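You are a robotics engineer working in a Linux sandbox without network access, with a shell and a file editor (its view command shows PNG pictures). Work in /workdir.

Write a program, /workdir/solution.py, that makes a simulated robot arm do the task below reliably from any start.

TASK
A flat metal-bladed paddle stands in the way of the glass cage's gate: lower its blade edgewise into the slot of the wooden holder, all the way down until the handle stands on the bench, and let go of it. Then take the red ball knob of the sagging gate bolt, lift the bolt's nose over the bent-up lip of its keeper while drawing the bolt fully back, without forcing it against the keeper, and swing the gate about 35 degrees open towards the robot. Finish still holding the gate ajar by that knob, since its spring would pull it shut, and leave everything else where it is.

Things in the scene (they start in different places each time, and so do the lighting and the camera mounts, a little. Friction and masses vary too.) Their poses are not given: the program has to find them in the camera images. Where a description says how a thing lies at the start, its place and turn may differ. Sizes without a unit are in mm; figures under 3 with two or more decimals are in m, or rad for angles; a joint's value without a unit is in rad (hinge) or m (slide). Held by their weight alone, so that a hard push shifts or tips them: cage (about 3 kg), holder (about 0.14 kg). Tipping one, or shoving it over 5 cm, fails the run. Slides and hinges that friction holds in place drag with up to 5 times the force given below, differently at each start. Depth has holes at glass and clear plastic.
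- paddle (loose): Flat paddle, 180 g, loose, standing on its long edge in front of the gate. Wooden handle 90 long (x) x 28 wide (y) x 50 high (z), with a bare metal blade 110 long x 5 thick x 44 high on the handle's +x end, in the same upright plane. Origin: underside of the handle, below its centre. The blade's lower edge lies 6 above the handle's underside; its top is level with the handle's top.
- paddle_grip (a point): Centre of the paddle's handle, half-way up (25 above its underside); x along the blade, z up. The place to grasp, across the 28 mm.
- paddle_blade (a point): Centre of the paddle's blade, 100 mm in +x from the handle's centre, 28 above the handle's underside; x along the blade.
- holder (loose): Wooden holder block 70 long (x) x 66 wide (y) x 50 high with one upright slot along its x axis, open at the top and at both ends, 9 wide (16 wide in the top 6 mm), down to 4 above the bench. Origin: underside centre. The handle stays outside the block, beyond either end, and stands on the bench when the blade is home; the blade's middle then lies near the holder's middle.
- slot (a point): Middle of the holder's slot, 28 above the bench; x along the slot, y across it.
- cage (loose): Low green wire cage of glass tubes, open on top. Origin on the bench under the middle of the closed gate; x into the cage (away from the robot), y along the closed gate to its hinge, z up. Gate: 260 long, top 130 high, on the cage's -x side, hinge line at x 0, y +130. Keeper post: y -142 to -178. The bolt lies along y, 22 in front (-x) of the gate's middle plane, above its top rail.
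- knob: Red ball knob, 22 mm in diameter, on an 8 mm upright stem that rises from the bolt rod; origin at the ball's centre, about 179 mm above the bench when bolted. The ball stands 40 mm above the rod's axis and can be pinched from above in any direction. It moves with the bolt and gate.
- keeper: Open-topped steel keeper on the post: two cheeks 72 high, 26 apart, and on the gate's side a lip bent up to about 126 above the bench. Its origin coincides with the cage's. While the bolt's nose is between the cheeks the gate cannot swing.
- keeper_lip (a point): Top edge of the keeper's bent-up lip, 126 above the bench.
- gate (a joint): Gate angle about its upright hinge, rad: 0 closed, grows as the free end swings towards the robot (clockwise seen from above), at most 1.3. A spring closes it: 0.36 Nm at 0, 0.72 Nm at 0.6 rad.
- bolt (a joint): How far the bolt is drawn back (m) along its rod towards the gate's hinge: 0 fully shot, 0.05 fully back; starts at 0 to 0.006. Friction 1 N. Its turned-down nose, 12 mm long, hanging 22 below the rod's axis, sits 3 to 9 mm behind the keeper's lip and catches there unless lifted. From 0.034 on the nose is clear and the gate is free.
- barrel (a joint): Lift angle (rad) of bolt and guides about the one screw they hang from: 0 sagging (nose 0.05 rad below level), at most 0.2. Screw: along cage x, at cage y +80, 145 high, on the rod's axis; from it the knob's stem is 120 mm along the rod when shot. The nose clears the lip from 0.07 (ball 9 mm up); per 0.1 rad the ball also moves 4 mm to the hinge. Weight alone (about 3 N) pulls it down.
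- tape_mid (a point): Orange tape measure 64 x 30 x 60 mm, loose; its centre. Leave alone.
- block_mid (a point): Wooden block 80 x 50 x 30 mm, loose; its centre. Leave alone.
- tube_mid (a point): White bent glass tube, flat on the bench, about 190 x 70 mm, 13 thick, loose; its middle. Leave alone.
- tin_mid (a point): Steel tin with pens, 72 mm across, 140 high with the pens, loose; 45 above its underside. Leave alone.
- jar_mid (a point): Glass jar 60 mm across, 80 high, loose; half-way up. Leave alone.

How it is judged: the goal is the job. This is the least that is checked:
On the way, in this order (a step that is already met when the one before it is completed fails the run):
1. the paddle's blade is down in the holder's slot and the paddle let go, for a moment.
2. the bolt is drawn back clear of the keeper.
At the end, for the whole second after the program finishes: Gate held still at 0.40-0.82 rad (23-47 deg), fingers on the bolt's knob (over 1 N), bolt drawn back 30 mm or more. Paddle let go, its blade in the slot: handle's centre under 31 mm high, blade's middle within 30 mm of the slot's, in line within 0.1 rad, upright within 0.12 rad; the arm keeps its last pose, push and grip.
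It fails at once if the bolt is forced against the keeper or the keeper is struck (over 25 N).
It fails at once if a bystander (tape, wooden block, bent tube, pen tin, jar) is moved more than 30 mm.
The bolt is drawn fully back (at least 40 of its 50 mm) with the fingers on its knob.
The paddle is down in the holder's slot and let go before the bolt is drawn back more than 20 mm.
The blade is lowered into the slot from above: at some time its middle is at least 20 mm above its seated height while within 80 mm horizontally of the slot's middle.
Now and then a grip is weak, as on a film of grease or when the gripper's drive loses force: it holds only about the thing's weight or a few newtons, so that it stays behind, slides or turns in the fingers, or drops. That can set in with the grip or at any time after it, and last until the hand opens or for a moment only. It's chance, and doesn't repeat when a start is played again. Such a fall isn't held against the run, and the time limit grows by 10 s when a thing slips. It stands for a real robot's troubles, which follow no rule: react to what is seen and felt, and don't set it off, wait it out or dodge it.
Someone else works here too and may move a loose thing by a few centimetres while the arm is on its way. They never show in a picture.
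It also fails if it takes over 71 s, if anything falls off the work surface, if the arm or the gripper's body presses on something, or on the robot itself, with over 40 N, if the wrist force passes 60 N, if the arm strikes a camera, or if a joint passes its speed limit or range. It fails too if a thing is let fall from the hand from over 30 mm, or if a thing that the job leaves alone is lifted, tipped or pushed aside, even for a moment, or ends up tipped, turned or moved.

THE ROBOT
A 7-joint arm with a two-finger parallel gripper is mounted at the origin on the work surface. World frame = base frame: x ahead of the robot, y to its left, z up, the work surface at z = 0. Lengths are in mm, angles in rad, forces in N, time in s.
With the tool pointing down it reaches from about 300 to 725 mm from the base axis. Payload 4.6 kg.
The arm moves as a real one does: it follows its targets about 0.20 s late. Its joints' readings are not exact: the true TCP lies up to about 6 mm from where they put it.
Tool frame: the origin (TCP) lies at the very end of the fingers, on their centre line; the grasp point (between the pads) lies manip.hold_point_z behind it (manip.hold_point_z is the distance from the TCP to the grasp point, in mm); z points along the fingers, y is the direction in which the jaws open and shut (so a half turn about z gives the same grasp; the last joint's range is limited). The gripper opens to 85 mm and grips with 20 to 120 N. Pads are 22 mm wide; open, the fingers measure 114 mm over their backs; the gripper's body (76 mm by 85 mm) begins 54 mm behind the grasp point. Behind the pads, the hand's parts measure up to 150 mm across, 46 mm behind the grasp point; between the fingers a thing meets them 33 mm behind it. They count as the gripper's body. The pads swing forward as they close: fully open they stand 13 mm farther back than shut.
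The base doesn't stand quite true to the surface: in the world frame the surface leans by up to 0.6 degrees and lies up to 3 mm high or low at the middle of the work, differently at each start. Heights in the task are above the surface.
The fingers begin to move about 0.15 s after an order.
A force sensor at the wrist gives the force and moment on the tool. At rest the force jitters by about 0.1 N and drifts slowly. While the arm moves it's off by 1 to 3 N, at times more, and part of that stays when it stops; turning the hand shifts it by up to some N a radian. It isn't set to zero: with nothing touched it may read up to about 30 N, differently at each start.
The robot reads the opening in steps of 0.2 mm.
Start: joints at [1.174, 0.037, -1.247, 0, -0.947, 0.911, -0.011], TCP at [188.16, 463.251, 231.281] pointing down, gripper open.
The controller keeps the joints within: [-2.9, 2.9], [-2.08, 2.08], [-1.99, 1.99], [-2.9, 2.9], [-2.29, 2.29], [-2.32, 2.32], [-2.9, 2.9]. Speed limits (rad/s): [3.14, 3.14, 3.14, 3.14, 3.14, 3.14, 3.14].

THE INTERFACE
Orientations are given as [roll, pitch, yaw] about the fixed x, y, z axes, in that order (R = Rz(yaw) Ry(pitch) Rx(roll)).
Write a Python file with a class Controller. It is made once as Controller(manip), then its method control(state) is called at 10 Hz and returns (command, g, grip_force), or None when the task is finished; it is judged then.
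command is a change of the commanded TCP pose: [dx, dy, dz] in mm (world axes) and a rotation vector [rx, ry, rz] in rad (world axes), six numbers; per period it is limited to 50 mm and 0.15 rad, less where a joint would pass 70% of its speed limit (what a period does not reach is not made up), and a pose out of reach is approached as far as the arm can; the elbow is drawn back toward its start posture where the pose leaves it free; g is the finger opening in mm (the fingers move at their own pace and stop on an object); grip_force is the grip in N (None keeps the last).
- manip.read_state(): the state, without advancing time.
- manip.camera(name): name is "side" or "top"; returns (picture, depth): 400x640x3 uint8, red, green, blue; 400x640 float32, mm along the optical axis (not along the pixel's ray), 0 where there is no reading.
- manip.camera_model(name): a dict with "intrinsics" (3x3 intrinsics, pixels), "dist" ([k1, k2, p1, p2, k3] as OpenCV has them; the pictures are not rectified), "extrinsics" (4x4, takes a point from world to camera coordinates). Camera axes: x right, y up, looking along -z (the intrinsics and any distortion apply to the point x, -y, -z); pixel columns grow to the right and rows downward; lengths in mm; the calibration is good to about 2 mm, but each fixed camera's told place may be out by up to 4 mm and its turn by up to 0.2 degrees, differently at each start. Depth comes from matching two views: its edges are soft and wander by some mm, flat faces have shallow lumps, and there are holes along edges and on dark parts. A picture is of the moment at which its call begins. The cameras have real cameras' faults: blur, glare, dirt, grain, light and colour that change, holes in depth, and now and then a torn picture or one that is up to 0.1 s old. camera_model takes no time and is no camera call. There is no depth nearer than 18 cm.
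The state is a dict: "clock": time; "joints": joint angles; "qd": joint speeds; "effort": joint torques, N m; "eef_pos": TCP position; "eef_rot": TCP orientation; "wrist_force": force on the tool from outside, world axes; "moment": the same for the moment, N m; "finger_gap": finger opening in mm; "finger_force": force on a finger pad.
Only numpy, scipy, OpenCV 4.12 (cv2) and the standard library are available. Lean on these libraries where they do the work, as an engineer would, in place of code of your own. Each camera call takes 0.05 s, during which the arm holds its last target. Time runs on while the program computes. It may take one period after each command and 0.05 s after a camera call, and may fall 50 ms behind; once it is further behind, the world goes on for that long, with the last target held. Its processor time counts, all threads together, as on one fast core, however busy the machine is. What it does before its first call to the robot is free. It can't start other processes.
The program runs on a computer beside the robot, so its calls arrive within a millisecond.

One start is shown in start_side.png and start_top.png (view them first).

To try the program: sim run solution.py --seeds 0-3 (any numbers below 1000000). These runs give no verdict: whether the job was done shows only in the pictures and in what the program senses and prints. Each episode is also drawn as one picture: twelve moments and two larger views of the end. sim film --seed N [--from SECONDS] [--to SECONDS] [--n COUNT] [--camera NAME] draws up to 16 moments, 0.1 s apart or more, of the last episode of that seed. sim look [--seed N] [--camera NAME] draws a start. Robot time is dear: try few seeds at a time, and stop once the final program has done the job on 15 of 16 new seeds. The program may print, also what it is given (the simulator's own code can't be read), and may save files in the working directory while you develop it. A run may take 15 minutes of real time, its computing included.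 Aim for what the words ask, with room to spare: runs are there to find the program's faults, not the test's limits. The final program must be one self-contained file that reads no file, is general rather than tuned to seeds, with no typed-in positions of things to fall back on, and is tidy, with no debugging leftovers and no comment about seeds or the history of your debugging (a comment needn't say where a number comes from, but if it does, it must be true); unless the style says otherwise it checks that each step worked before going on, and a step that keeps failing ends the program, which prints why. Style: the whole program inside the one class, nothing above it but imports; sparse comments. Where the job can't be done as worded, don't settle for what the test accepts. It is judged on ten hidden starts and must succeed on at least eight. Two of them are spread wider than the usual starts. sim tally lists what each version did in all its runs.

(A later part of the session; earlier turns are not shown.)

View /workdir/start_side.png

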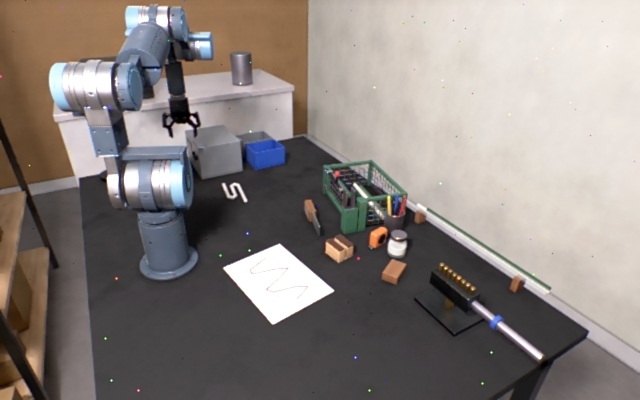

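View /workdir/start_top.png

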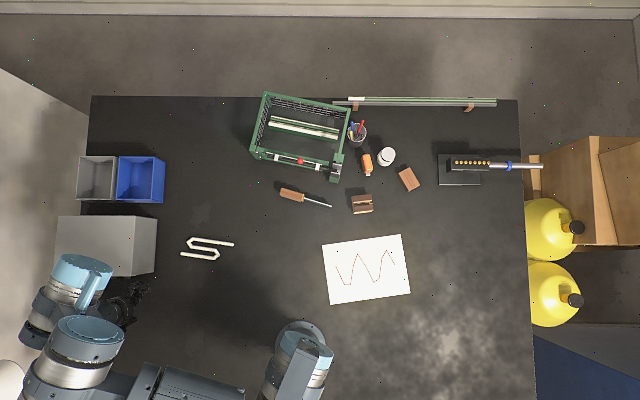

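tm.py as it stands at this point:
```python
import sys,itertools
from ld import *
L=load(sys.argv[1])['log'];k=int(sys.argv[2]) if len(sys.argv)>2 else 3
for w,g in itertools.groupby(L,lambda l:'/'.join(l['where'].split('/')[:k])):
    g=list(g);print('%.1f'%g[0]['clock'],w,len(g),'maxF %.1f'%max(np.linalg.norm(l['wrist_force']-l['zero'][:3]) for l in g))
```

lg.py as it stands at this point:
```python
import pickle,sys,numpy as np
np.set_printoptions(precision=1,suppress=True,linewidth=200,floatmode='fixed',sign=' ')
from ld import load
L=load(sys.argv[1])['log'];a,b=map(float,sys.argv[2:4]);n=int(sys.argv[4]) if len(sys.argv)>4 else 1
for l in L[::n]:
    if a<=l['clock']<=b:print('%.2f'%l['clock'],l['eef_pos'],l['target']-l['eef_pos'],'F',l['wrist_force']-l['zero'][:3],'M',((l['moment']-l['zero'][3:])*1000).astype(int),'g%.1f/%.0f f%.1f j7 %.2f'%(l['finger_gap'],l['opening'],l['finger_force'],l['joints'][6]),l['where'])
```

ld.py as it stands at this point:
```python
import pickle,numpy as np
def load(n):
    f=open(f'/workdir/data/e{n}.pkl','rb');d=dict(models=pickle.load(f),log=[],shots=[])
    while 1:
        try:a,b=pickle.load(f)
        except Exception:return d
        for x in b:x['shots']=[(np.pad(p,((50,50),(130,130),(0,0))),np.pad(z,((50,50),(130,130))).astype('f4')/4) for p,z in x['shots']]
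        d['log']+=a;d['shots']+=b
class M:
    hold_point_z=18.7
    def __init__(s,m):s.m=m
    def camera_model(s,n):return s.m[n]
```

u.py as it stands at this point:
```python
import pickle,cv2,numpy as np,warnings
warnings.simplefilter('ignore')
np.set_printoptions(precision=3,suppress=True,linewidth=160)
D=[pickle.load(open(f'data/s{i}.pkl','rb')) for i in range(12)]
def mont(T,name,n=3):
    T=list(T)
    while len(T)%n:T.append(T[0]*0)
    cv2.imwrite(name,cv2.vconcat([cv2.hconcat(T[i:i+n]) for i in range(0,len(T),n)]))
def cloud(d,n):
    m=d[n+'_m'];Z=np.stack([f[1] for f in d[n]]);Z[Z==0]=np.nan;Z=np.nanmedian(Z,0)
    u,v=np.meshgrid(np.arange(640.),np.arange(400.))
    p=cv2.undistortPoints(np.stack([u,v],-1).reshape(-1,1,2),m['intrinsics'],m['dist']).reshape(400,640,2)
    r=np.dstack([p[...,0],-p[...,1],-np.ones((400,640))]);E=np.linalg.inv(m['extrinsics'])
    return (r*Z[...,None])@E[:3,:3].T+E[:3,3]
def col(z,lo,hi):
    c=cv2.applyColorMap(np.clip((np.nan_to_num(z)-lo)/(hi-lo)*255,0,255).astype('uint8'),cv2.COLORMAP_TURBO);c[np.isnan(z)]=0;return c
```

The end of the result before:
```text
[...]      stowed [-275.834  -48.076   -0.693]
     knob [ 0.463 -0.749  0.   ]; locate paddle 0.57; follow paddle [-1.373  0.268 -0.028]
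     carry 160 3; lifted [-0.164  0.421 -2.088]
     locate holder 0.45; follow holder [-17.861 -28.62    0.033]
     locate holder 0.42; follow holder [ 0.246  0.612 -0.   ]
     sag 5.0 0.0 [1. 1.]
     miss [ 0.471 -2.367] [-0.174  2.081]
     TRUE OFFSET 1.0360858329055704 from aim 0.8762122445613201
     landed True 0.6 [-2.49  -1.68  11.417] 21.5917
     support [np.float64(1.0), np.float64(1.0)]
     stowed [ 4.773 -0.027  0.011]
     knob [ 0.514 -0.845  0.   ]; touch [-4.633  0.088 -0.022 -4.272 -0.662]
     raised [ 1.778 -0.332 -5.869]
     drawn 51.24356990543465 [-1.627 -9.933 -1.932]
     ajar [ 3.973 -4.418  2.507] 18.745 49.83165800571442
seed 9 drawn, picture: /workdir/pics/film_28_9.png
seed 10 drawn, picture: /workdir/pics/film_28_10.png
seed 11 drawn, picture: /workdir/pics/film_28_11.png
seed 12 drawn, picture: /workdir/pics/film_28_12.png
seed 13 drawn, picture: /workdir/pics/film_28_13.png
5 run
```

```bash
cd /workdir; python3 tm.py 11 | awk '$NF>15'; python3 lg.py 11 17.3 19 | cut -c1-140;  python3 lg.py 6 7.5 9 | cut -c1-140
cat > v.py <<'E'
import cv2,numpy as np
from ld import *
from work import Controller as C
from u import col,mont
T=[]
for n,ks in ((11,(1,2,3,5,9,10)),(10,(3,)),(9,(4,)),(13,(0,))):
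  d=load(n);c=C(M(d['models']))
  for i,s in enumerate(d['shots']):
    v=c.merge(s['name'],s['shots'])
    if i in ks:
      p=d['shots'][max(i,2)]['state']['eef_pos']-[0,50,25]
      u,w=c.project(v,p)[0].astype(int);r=35 if i else 100;sl=np.s_[w-r:w+r,u-r:u+r]
      im=v['pictures'].mean(0)[sl][...,::-1];im=cv2.resize((im*255/np.percentile(im,99.5)).clip(0,255).astype('uint8'),(315,315),interpolation=cv2.INTER_CUBIC)
      T+=[im,cv2.resize(col(v['height'][sl],0,160),(315,315),interpolation=0)]
mont(T,'a.png',6)
E
python3 v.py
```

View /workdir/a.png

```text
8.3 stow_paddle/pick_paddle/pinch 12 maxF 17.7
14.9 recover/set_down/probe 27 maxF 35.3
17.6 recover/release/wait 5 maxF 52.8
43.2 stow_paddle/release/wait 5 maxF 16.7
17.31 [ 573.1 -326.1   27.8] [-0.1 -0.2 -6.6] F [-0.1  0.2 -1.9] M [  6  -9 -18] g26.4/0 f74.5 j7 -2.11 recover/set_down/probe
17.41 [ 573.1 -326.1   25.6] [-0.1 -0.2 -6.6] F [-0.2 -0.2  0.1] M [-91  13 -15] g26.4/0 f74.7 j7 -2.11 recover/set_down/probe
17.51 [ 573.3 -326.2   25.1] [-0.3 -0.1  0.0] F [-10.6   2.3  33.6] M [  689  2353    33] g26.4/0 f79.1 j7 -2.11 recover/set_down/probe
17.61 [ 573.4 -326.3   25.0] [-0.4 -0.0  0.1] F [-17.0   6.4  49.5] M [ 1434  3735    37] g26.4/50 f81.3 j7 -2.11 recover/release/wait
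17.71 [ 573.4 -326.3   25.0] [-0.4 -0.0  0.0] F [-15.5   5.7  37.1] M [ 1318  3410    36] g26.4/50 f79.9 j7 -2.11 recover/release/wait
17.81 [ 573.6 -326.4   24.8] [-0.6  0.1  0.2] F [ 0.7  0.1  0.3] M [  0 -17 -11] g32.3/50 f0.0 j7 -2.11 recover/release/wait
17.91 [ 573.7 -326.4   24.8] [-0.7  0.1  0.2] F [ 0.2  0.3  0.3] M [ 17 -11 -15] g47.1/50 f0.0 j7 -2.11 recover/release/wait
18.01 [ 573.4 -326.3   24.7] [-0.4 -0.0  0.3] F [ 0.0 -0.1  0.2] M [11 -6 -5] g50.0/50 f0.0 j7 -2.11 recover/release/wait
18.11 [ 573.2 -326.1   24.8] [-0.2 -0.2  5.9] F [-0.2 -0.1  0.1] M [  5 -18  -5] g50.0/50 f0.0 j7 -2.11 recover/travel/move
18.21 [ 573.1 -326.1   25.1] [-0.1 -0.2 16.9] F [ 0.0  0.1 -0.2] M [ -9 -15 -17] g50.0/50 f0.0 j7 -2.11 recover/travel/move
18.31 [ 572.8 -325.9   27.4] [ 0.2 -0.4 31.5] F [-0.3  0.2 -1.0] M [ 1 -9 -8] g50.0/50 f0.0 j7 -2.11 recover/travel/move
18.41 [ 572.8 -325.9   34.7] [ 0.2 -0.4 46.7] F [-0.1 -0.1 -0.8] M [ -1 -17 -14] g50.0/50 f0.0 j7 -2.11 recover/travel/move
18.51 [ 573.1 -326.0   47.4] [-0.0 -0.3 62.1] F [-0.8 -0.0 -1.1] M [ -6 -16 -15] g50.0/50 f0.0 j7 -2.11 recover/travel/move
18.61 [ 573.3 -326.2   65.4] [-0.3 -0.1 72.3] F [-0.8  0.4 -0.6] M [ -7 -14 -10] g50.0/50 f0.0 j7 -2.11 recover/travel/move
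18.71 [ 573.6 -326.4   88.6] [-0.6  0.1 77.3] F [ 0.1  0.0 -1.0] M [ -6 -16 -21] g50.0/50 f0.0 j7 -2.11 recover/travel/move
18.81 [ 573.9 -326.5  114.9] [-0.9  0.2 73.6] F [ 0.1 -0.1 -0.4] M [  5 -10 -12] g50.0/50 f0.0 j7 -2.11 recover/travel/move
18.91 [ 574.1 -326.6  142.1] [-1.0  0.3 63.2] F [ 0.6  0.6  1.0] M [  1  -8 -15] g50.0/50 f0.0 j7 -2.11 recover/travel/move
7.51 [ 419.5   46.2   16.0] [-0.0 -0.1 -0.9] F [ 0.1 -0.1 -0.3] M [ 3 -1 -1] g56.1/40 f0.0 j7 1.66 stow_paddle/pick_paddle/pinch
7.61 [ 419.6   46.2   15.6] [-0.1 -0.1 -0.5] F [ 0.2 -0.2 -0.0] M [  0 -10  -3] g56.1/37 f0.0 j7 1.66 stow_paddle/pick_paddle/pinch
7.71 [ 419.6   46.2   15.4] [-0.1 -0.1 -0.3] F [ 0.4  0.2 -0.2] M [-7 -7 -7] g50.2/34 f0.0 j7 1.66 stow_paddle/pick_paddle/pinch
7.81 [ 419.6   46.2   15.3] [-0.1 -0.1 -0.2] F [ 0.4  0.1  0.0] M [ 3 -8 -2] g37.3/31 f0.0 j7 1.66 stow_paddle/pick_paddle/pinch
7.91 [ 419.5   46.2   15.3] [-0.1 -0.1 -0.2] F [ 0.5 -0.0 -0.1] M [-7 -7 -3] g34.2/28 f0.0 j7 1.66 stow_paddle/pick_paddle/pinch
8.01 [ 419.5   46.2   15.2] [-0.1 -0.1 -0.1] F [-1.9 -0.5  2.5] M [-95 496   5] g31.1/25 f1.2 j7 1.66 stow_paddle/pick_paddle/pinch
8.11 [ 419.5   46.2   15.2] [-0.1 -0.1  0.3] F [-1.7 -0.7  6.6] M [-146  483   66] g28.2/22 f6.2 j7 1.66 stow_paddle/pick_paddle/pinch
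8.21 [ 419.5   46.2   15.2] [-0.3 -0.1  1.2] F [-5.1 -1.5 20.8] M [-257 1241  160] g27.9/0 f20.3 j7 1.66 stow_paddle/pick_paddle/pinch
8.31 [ 419.5   46.2   15.4] [-0.5 -0.1  2.1] F [-5.4 -1.3 18.6] M [-136 1390  258] g27.2/0 f67.4 j7 1.66 stow_paddle/pick_paddle/pinch
8.41 [ 419.6   46.2   15.5] [-0.6 -0.1  1.9] F [ 0.0  0.2 -2.1] M [10 37 -4] g27.2/0 f68.7 j7 1.66 stow_paddle/pick_paddle/pinch
8.51 [ 419.6   46.2   16.0] [-0.6 -0.1  1.4] F [ 0.3  0.1 -2.3] M [  3 -17  -5] g27.2/0 f68.8 j7 1.66 stow_paddle/pick_paddle/pinch
8.61 [ 418.9   46.1   16.4] [ 0.1 -0.0  0.9] F [ 0.2  0.1 -2.4] M [ 6  8 -6] g27.2/0 f68.8 j7 1.66 stow_paddle/pick_paddle/pinch
8.71 [ 418.8   46.1   16.7] [ 0.2  0.0  5.0] F [ 0.4  0.1 -1.9] M [ 1 10 -3] g27.2/0 f68.8 j7 1.66 stow_paddle/carry_paddle/move
8.81 [ 418.9   46.1   17.2] [ 0.2 -0.0 13.3] F [ 0.2  0.1 -2.6] M [ 0  2 -7] g27.2/0 f68.8 j7 1.66 stow_paddle/carry_paddle/move
8.91 [ 418.9   46.1   19.5] [ 0.2 -0.0 19.9] F [ 0.1 -0.2 -2.7] M [  2  -1 -12] g27.2/0 f68.8 j7 1.66 stow_paddle/carry_paddle/move
```

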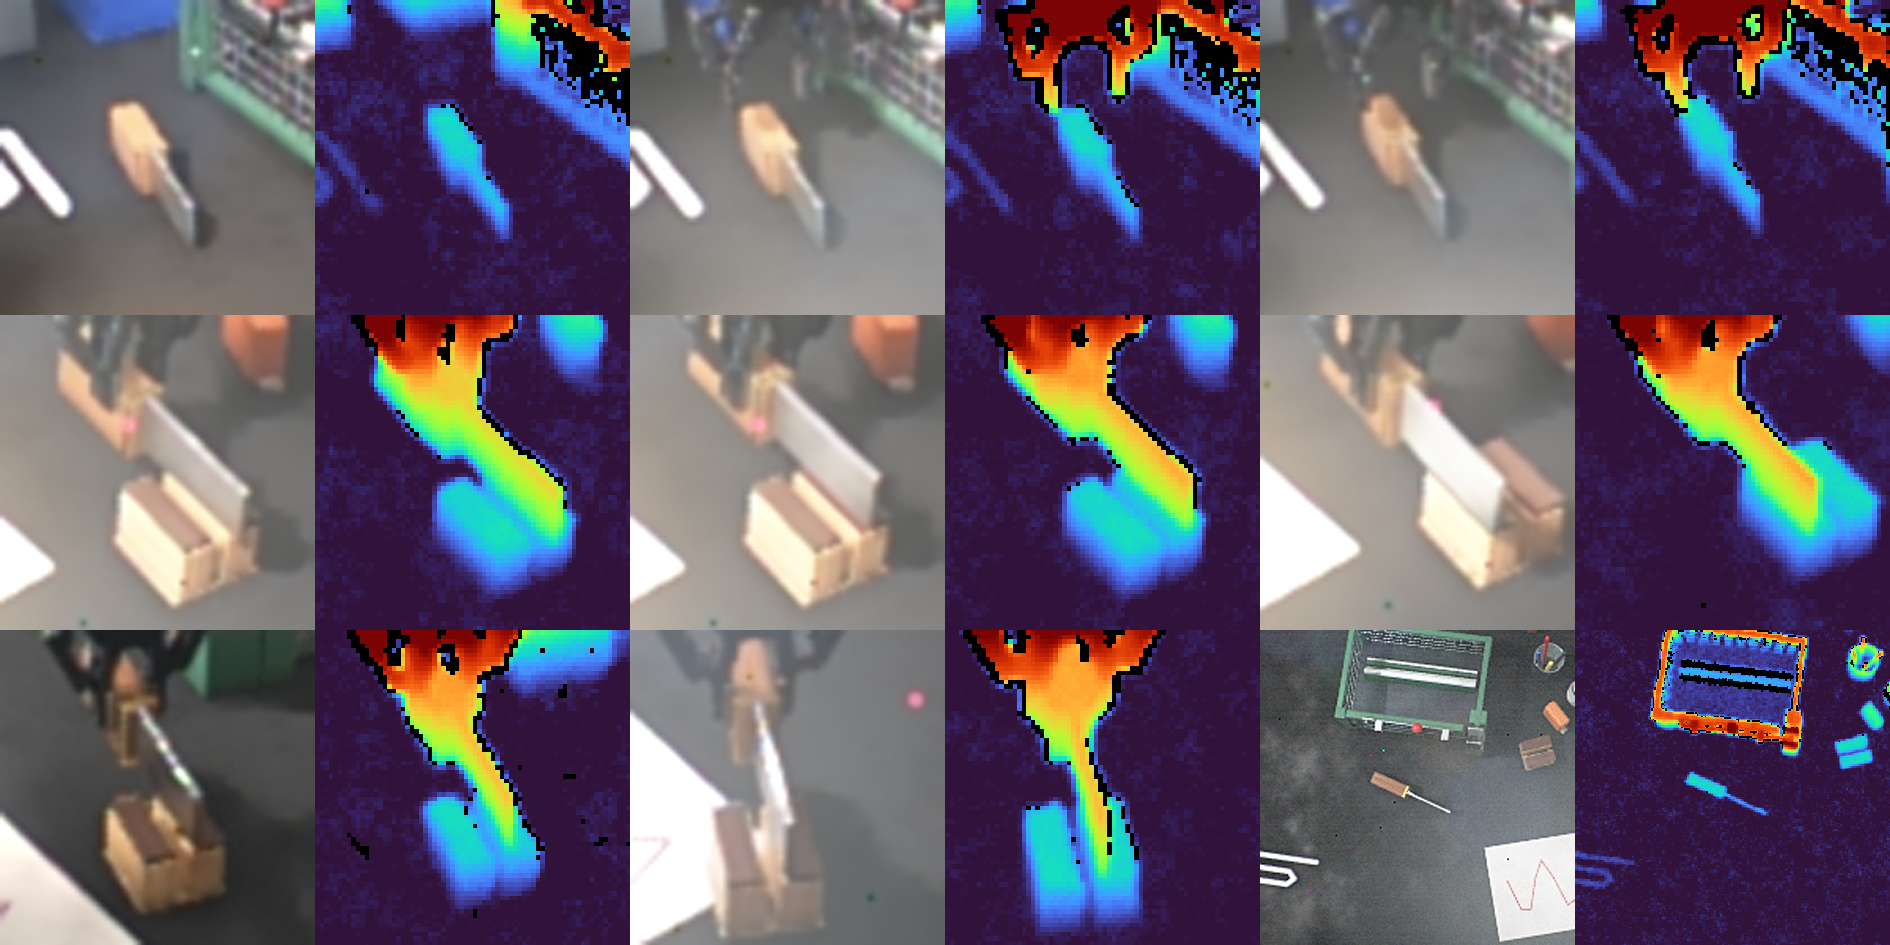

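```bash
cd /workdir; python3 lg.py 11 5.5 13.8 | cut -c1-140; python3 - <<'E'
from ld import *
from work import Controller as C
import numpy as np
np.set_printoptions(precision=3,suppress=True)
d=load(11);c=C(M(d['models']));it=iter(d['shots']);c.look=lambda n,k=5:c.merge(n,next(it)['shots']);c.survey();print(c.bench([573,-326]),c.bench([450,240]),c.seen['paddle'])
for i in range(3):
    side=c.look('side');last=c.seen['paddle'];r=c.find(side,c.PADDLE_PLAN,last,140,last[5],.6)[1];a=c.align(side,c.PADDLE_HULL,r,c.ON_BENCH,25);print(r,a,c.align(side,c.PADDLE_HULL,a,c.ON_BENCH,25))
E
```

```text
5.53 [ 450.8  226.0   72.3] [ 0.2  9.6  0.0] F [ 0.2  0.3  0.8] M [ -4  -8 -24] g56.1/56 f0.0 j7 -1.01 stow_paddle/pick_paddle/settle
5.63 [ 451.1  231.2   72.4] [-0.1  4.5 -0.1] F [-0.1  0.2 -0.0] M [ 23 -17 -24] g56.1/56 f0.0 j7 -1.00 stow_paddle/pick_paddle/settle
5.73 [ 451.0  234.0   72.5] [-0.0  1.7 -0.1] F [-0.4 -0.5  0.0] M [ 23 -26 -14] g56.1/56 f0.0 j7 -1.00 stow_paddle/pick_paddle/settle
5.83 [ 451.0  235.1   72.5] [ 0.0  0.5 -0.2] F [ 0.0 -0.4  0.2] M [ 16 -12 -16] g56.1/56 f0.0 j7 -1.00 stow_paddle/pick_paddle/tare/feel
6.18 [ 451.1  235.8   72.6] [-0.1 -0.1 -0.3] F [ 0.0 -0.5  0.0] M [  5 -12 -14] g56.1/56 f0.0 j7 -1.00 stow_paddle/pick_paddle/tare/feel
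6.28 [ 451.1  235.8   72.6] [-0.1 -0.1 -3.2] F [ 0.0 -0.0  0.0] M [ 4  1 -4] g56.1/56 f0.0 j7 -1.00 stow_paddle/pick_paddle/move
6.38 [ 451.1  235.8   72.5] [-0.1 -0.2 -6.1] F [-0.2  0.2  0.2] M [ -9 -10  -1] g56.1/56 f0.0 j7 -1.00 stow_paddle/pick_paddle/move
6.48 [ 451.3  235.9   71.9] [-0.3 -0.2 -8.3] F [-0.4  0.4  0.1] M [ 4 -9  2] g56.1/56 f0.0 j7 -1.00 stow_paddle/pick_paddle/move
6.58 [ 451.4  235.9   69.5] [-0.4 -0.3 -8.8] F [-0.3  0.4  0.3] M [-7 -6  1] g56.1/56 f0.0 j7 -1.00 stow_paddle/pick_paddle/move
6.68 [ 451.2  235.8   66.5] [-0.2 -0.2 -8.8] F [-0.1  0.4  0.1] M [-11 -11   0] g56.1/56 f0.0 j7 -1.00 stow_paddle/pick_paddle/move
6.78 [ 451.2  235.8   63.6] [-0.2 -0.2 -8.7] F [ 0.0  0.4 -0.2] M [-13  -4  -3] g56.1/56 f0.0 j7 -1.00 stow_paddle/pick_paddle/move
6.88 [ 451.1  235.8   60.6] [-0.1 -0.2 -8.7] F [ 0.0  0.2  0.6] M [-4 -3 -5] g56.1/56 f0.0 j7 -1.00 stow_paddle/pick_paddle/move
6.98 [ 451.1  235.8   57.7] [-0.1 -0.2 -8.6] F [ 0.6  0.1  0.2] M [-18 -11   4] g56.1/56 f0.0 j7 -1.00 stow_paddle/pick_paddle/move
7.08 [ 451.1  235.8   54.7] [-0.1 -0.2 -8.6] F [-0.1  0.4  0.3] M [ 0 -5 -5] g56.1/56 f0.0 j7 -1.00 stow_paddle/pick_paddle/move
7.18 [ 451.1  235.8   51.8] [-0.1 -0.2 -8.6] F [-0.7  0.1  0.3] M [-1  1  7] g56.1/56 f0.0 j7 -1.00 stow_paddle/pick_paddle/move
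7.28 [ 451.1  235.8   48.9] [-0.1 -0.2 -8.6] F [ 0.2  0.5  0.4] M [  1 -11  -7] g56.1/56 f0.0 j7 -1.00 stow_paddle/pick_paddle/move
7.38 [ 451.1  235.8   46.0] [ -0.1  -0.2 -11.7] F [-0.2  0.3 -0.3] M [-2 -4  0] g56.1/56 f0.0 j7 -1.00 stow_paddle/pick_paddle/move
7.48 [ 451.1  235.8   43.0] [ -0.1  -0.2 -14.7] F [-0.5  0.3  0.0] M [-8 -6  2] g56.1/56 f0.0 j7 -1.00 stow_paddle/pick_paddle/move
7.58 [ 451.2  235.8   38.7] [ -0.2  -0.2 -16.4] F [-0.5  0.5 -0.1] M [  2 -12  -2] g56.1/56 f0.0 j7 -1.00 stow_paddle/pick_paddle/move
7.68 [ 451.2  235.8   33.4] [ -0.2  -0.2 -17.0] F [-0.3  0.3  0.8] M [-9 -4 -5] g56.1/56 f0.0 j7 -1.00 stow_paddle/pick_paddle/move
7.78 [ 451.1  235.8   27.6] [ -0.1  -0.2 -17.3] F [ 0.4  0.2  0.6] M [-10  -7   1] g56.1/56 f0.0 j7 -1.00 stow_paddle/pick_paddle/move
7.88 [ 451.1  235.8   21.7] [ -0.1  -0.2 -11.4] F [-0.4  0.1  0.4] M [  1 -10  -2] g56.1/56 f0.0 j7 -1.00 stow_paddle/pick_paddle/settle
7.98 [ 451.1  235.8   16.0] [-0.1 -0.2 -5.7] F [-0.1  0.8  0.1] M [-3 -4 -1] g56.1/56 f0.0 j7 -1.00 stow_paddle/pick_paddle/settle
8.08 [ 451.0  235.7   12.6] [ 0.0 -0.1 -2.3] F [-0.2  0.2  0.0] M [-5  3  0] g56.1/56 f0.0 j7 -1.00 stow_paddle/pick_paddle/settle
8.18 [ 451.1  235.8   11.4] [-0.1 -0.1 -1.1] F [ 0.0  0.3  0.1] M [-3 -5 -2] g56.1/56 f0.0 j7 -1.00 stow_paddle/pick_paddle/settle
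8.28 [ 451.1  235.8   11.0] [-0.2 -0.2 -0.7] F [ 0.2 -0.0  0.4] M [ 8 -2 -7] g56.1/40 f0.0 j7 -1.00 stow_paddle/pick_paddle/pinch
8.38 [ 451.2  235.8   10.8] [-0.2 -0.2 -0.5] F [ 0.0  0.1  0.5] M [ -6 -12   1] g56.1/37 f0.0 j7 -1.00 stow_paddle/pick_paddle/pinch
8.48 [ 451.2  235.8   10.7] [-0.2 -0.2 -0.4] F [-0.1  0.4  0.2] M [-1 -8  1] g50.2/34 f0.0 j7 -1.00 stow_paddle/pick_paddle/pinch
8.58 [ 451.2  235.8   10.7] [-0.2 -0.2 -0.3] F [-0.0  0.3  0.3] M [ -5 -12   1] g37.3/31 f0.0 j7 -1.00 stow_paddle/pick_paddle/pinch
8.68 [ 451.2  235.8   10.6] [-0.2 -0.2 -0.3] F [-0.2  0.2  0.2] M [ 0 -1  0] g34.2/28 f0.0 j7 -1.00 stow_paddle/pick_paddle/pinch
8.78 [ 451.2  235.8   10.6] [-0.2 -0.2 -0.3] F [-0.1  0.3  0.3] M [ -8 -11   4] g31.1/25 f0.0 j7 -1.00 stow_paddle/pick_paddle/pinch
8.88 [ 451.3  235.9   10.6] [-0.3 -0.2 -0.3] F [ 1.6 -0.7  1.3] M [-104 -308  -13] g28.2/22 f0.8 j7 -1.00 stow_paddle/pick_paddle/pinch
8.98 [ 451.3  235.9   10.6] [-0.3 -0.3  0.3] F [ 1.0 -2.7 10.9] M [-523 -145  -37] g27.7/0 f20.5 j7 -1.00 stow_paddle/pick_paddle/pinch
9.08 [ 451.4  235.9   10.7] [-0.4 -0.5  1.1] F [-2.3 -4.6 17.0] M [-790  548  -34] g27.1/0 f67.7 j7 -1.00 stow_paddle/pick_paddle/pinch
9.18 [ 451.4  235.9   10.7] [-0.4 -0.5  1.1] F [ 0.5  0.3  1.3] M [ 44 -90  -4] g27.1/0 f69.1 j7 -1.00 stow_paddle/pick_paddle/pinch
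9.28 [ 451.3  235.9   10.8] [-0.4 -0.5  1.0] F [ 0.7  0.1 -0.9] M [   3 -105    7] g27.9/0 f15.1 j7 -1.00 stow_paddle/pick_paddle/pinch
9.38 [ 451.2  235.8   11.3] [-0.3 -0.5  0.5] F [ 0.5  0.3 -1.0] M [ -8 -98  -7] g27.9/0 f14.3 j7 -1.00 stow_paddle/pick_paddle/pinch
9.48 [ 451.1  235.8   11.5] [-0.1 -0.4  4.8] F [ 0.4  0.4 -1.0] M [ 20 -98  11] g27.9/0 f14.1 j7 -1.00 stow_paddle/carry_paddle/move
9.58 [ 450.8  235.6   11.8] [ 0.2 -0.2 13.4] F [ 0.5  0.1 -1.2] M [  8 -98  -5] g27.9/0 f14.0 j7 -1.00 stow_paddle/carry_paddle/move
9.68 [ 450.5  235.5   13.9] [ 0.4 -0.0 20.2] F [ 0.7 -0.1 -1.7] M [ -29 -105   -7] g27.9/0 f13.0 j7 -1.00 stow_paddle/carry_paddle/move
9.78 [ 450.6  235.5   19.5] [ 0.4 -0.0 23.5] F [-0.8  0.0 -1.2] M [  3 107  -4] g27.9/0 f10.7 j7 -1.00 stow_paddle/carry_paddle/move
9.88 [ 450.8  235.6   27.3] [ 0.2 -0.1 24.7] F [-0.6 -0.4 -1.9] M [ -8 -13  -2] g26.4/0 f74.3 j7 -1.00 stow_paddle/carry_paddle/move
9.98 [ 451.0  235.7   35.8] [-0.0 -0.2 25.1] F [ 0.3  0.4 -1.9] M [-12 -14  -9] g26.4/0 f74.3 j7 -1.00 stow_paddle/carry_paddle/move
10.08 [ 451.1  235.8   44.6] [-0.1 -0.2 25.2] F [ 0.6  0.5 -1.7] M [ -6   1 -11] g26.4/0 f74.3 j7 -1.00 stow_paddle/carry_paddle/move
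10.18 [ 451.2  235.8   53.5] [-0.2 -0.2 20.8] F [-0.3  0.2 -1.9] M [-1 -6  0] g26.4/0 f74.3 j7 -1.00 stow_paddle/carry_paddle/move
10.28 [ 451.2  235.8   62.2] [-0.2 -0.2 12.1] F [ 0.2 -0.1 -1.8] M [-13  -1  -7] g26.4/0 f74.3 j7 -1.00 stow_paddle/carry_paddle/settle
10.38 [ 451.3  235.9   69.0] [-0.3 -0.2  5.3] F [-0.4  0.1 -1.8] M [ -5 -10   6] g26.4/0 f74.4 j7 -1.00 stow_paddle/carry_paddle/settle
10.48 [ 451.3  235.9   72.4] [-0.3 -0.2  1.9] F [ 0.2  0.2 -2.0] M [-7  2 -8] g26.4/0 f74.4 j7 -1.00 stow_paddle/carry_paddle/settle
10.58 [ 451.1  235.8   73.7] [ 0.3 -6.3  0.7] F [ 0.2  0.3 -2.0] M [ 0  4  9] g26.4/0 f74.4 j7 -1.00 stow_paddle/carry_paddle/move
10.68 [ 451.1  235.5   74.2] [  1.2 -18.2   0.2] F [-0.1  0.9 -2.1] M [ 20   0   3] g26.4/0 f74.4 j7 -1.00 stow_paddle/carry_paddle/move
10.78 [ 451.6  232.6   75.1] [  2.1 -33.6  -0.7] F [-0.7  0.7 -2.5] M [ 53   7   3] g26.4/0 f74.4 j7 -1.00 stow_paddle/carry_paddle/move
10.88 [ 452.2  224.8   75.1] [  3.4 -50.2  -0.6] F [-0.6  1.2 -2.3] M [ 53   2   3] g26.4/0 f74.4 j7 -1.02 stow_paddle/carry_paddle/move
10.98 [ 453.2  211.3   75.0] [  4.2 -61.2  -0.4] F [ 0.5  1.4 -2.5] M [55 -4 -6] g26.4/0 f74.4 j7 -1.05 stow_paddle/carry_paddle/move
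11.08 [ 454.8  192.4   75.0] [  4.4 -66.7  -0.4] F [-0.9  0.5 -2.3] M [39 -1  6] g26.4/0 f74.4 j7 -1.09 stow_paddle/carry_paddle/move
11.18 [ 456.6  170.1   75.1] [  4.4 -68.9  -0.4] F [-1.1  1.0 -2.3] M [15 -3 -6] g26.4/0 f74.4 j7 -1.13 stow_paddle/carry_paddle/move
11.28 [ 458.5  146.5   75.2] [  4.4 -69.7  -0.4] F [ 0.7  0.6 -2.1] M [  6   3 -12] g26.4/0 f74.4 j7 -1.19 stow_paddle/carry_paddle/move
11.38 [ 460.3  122.4   75.3] [  4.3 -70.0  -0.4] F [-0.8  0.4 -1.7] M [-8 -3 -6] g26.4/0 f74.4 j7 -1.24 stow_paddle/carry_paddle/move
11.48 [ 462.2   98.1   75.3] [  4.4 -70.2  -0.4] F [-0.9  1.5 -2.5] M [ -1 -11  -1] g26.4/0 f74.4 j7 -1.30 stow_paddle/carry_paddle/move
11.58 [ 464.0   73.8   75.4] [  4.4 -70.2  -0.4] F [-0.7  0.2 -2.7] M [ 4  0 -8] g26.4/0 f74.4 j7 -1.35 stow_paddle/carry_paddle/move
11.68 [ 465.8   49.4   75.5] [  4.4 -70.3  -0.4] F [ 0.8  0.1 -3.0] M [-3 -9 -4] g26.4/0 f74.4 j7 -1.41 stow_paddle/carry_paddle/move
11.78 [ 467.5   25.0   75.5] [  4.5 -70.4  -0.3] F [ 1.1  0.7 -1.5] M [  0 -24 -11] g26.4/0 f74.4 j7 -1.47 stow_paddle/carry_paddle/move
11.88 [ 468.6    0.7   75.2] [  5.2 -70.5   0.1] F [-0.3  0.1 -2.0] M [  1   2 -12] g26.4/0 f74.4 j7 -1.52 stow_paddle/carry_paddle/move
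11.98 [470.4 -23.7  75.2] [  5.3 -70.6   0.1] F [ 0.0  1.8 -2.4] M [-2 -8 -9] g26.4/0 f74.4 j7 -1.58 stow_paddle/carry_paddle/move
12.08 [472.2 -48.0  75.3] [  5.3 -70.6   0.1] F [ 0.3  0.5 -0.6] M [ 3 -1  3] g26.4/0 f74.4 j7 -1.64 stow_paddle/carry_paddle/move
12.18 [474.0 -72.3  75.4] [  5.3 -70.7   0.1] F [ 0.1  1.1 -2.4] M [  1 -17  -6] g26.4/0 f74.4 j7 -1.69 stow_paddle/carry_paddle/move
12.28 [475.8 -96.7  75.5] [  5.3 -70.8   0.0] F [-0.5 -0.4 -1.5] M [  1 -12 -13] g26.4/0 f74.4 j7 -1.75 stow_paddle/carry_paddle/move
12.38 [ 477.6 -121.0   75.6] [  5.3 -70.9   0.0] F [-0.8  0.3 -1.9] M [ -3  -8 -12] g26.4/0 f74.4 j7 -1.80 stow_paddle/carry_paddle/move
12.48 [ 479.4 -145.4   75.7] [  5.4 -71.0  -0.0] F [-0.3 -0.2 -1.7] M [-4 -9 -6] g26.4/0 f74.4 j7 -1.85 stow_paddle/carry_paddle/move
12.58 [ 481.3 -169.8   75.8] [  5.4 -71.0  -0.0] F [ 0.1 -0.1 -1.7] M [-7  0 -7] g26.4/0 f74.4 j7 -1.90 stow_paddle/carry_paddle/move
12.68 [ 483.1 -194.2   75.9] [  5.4 -71.1  -0.1] F [ 0.0 -0.3 -2.4] M [ 10  -9 -12] g26.4/0 f74.4 j7 -1.95 stow_paddle/carry_paddle/move
12.78 [ 484.9 -218.6   76.0] [  5.4 -71.1  -0.1] F [ 0.5  0.7 -2.6] M [  4  -2 -12] g26.4/0 f74.4 j7 -1.99 stow_paddle/carry_paddle/move
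12.88 [ 486.8 -243.0   76.1] [  4.9 -65.0  -0.2] F [ 0.8  0.2 -1.5] M [ -6 -12 -19] g26.4/0 f74.4 j7 -2.04 stow_paddle/carry_paddle/move
12.98 [ 488.5 -267.1   76.2] [  4.0 -53.1  -0.2] F [-0.0 -0.6 -1.5] M [-35 -13  -9] g26.4/0 f74.4 j7 -2.08 stow_paddle/carry_paddle/move
13.08 [ 490.0 -288.7   76.2] [  3.0 -37.6  -0.2] F [-1.0 -0.9 -1.8] M [-55 -11  -9] g26.4/0 f74.4 j7 -2.11 stow_paddle/carry_paddle/move
13.18 [ 491.0 -305.6   76.2] [  2.0 -20.7  -0.2] F [ 0.4 -0.5 -1.7] M [-64 -13 -12] g26.4/0 f74.4 j7 -2.14 stow_paddle/aim_blade/move
13.28 [ 491.9 -316.9   76.2] [ 1.2 -9.4 -0.2] F [-0.3 -0.6 -1.9] M [-72 -19 -17] g26.4/0 f74.4 j7 -2.16 stow_paddle/aim_blade/settle
13.38 [ 492.4 -322.5   76.2] [ 0.6 -3.9 -0.2] F [ 0.0 -0.3 -2.5] M [-32  -6 -14] g26.4/0 f74.4 j7 -2.17 stow_paddle/aim_blade/settle
13.48 [ 492.7 -324.5   76.2] [ 0.3 -1.8 -0.2] F [ 0.1 -0.2 -2.3] M [ -6   1 -21] g26.4/0 f74.4 j7 -2.17 stow_paddle/aim_blade/settle
13.58 [ 493.0 -325.3   76.3] [ 0.1 -1.0 -0.3] F [-0.2  0.2 -2.1] M [ -5  -6 -24] g26.4/0 f74.4 j7 -2.17 stow_paddle/aim_blade/settle
13.68 [ 493.1 -325.7   76.3] [-0.1 -0.6 -0.3] F [-0.2  0.4 -2.2] M [  2  -9 -12] g26.4/0 f74.4 j7 -2.17 recover/set_down/move
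0.35627276805271 -1.5972368315711631 [453.481 257.158   0.      0.      0.     -1.652]
[446.828 234.34    0.      0.      0.     -1.682] [454.074 240.286   0.      0.      0.     -1.663] [454.101 240.327   0.      0.      0.     -1.663]
[449.374 238.276   0.      0.      0.     -1.692] [455.15  240.256   0.      0.      0.     -1.671] [455.169 240.277   0.      0.      0.     -1.672]
[450.828 244.34    0.      0.      0.     -1.682] [455.313 255.807   0.      0.      0.     -1.664] [455.327 255.839   0.      0.      0.     -1.664]
```

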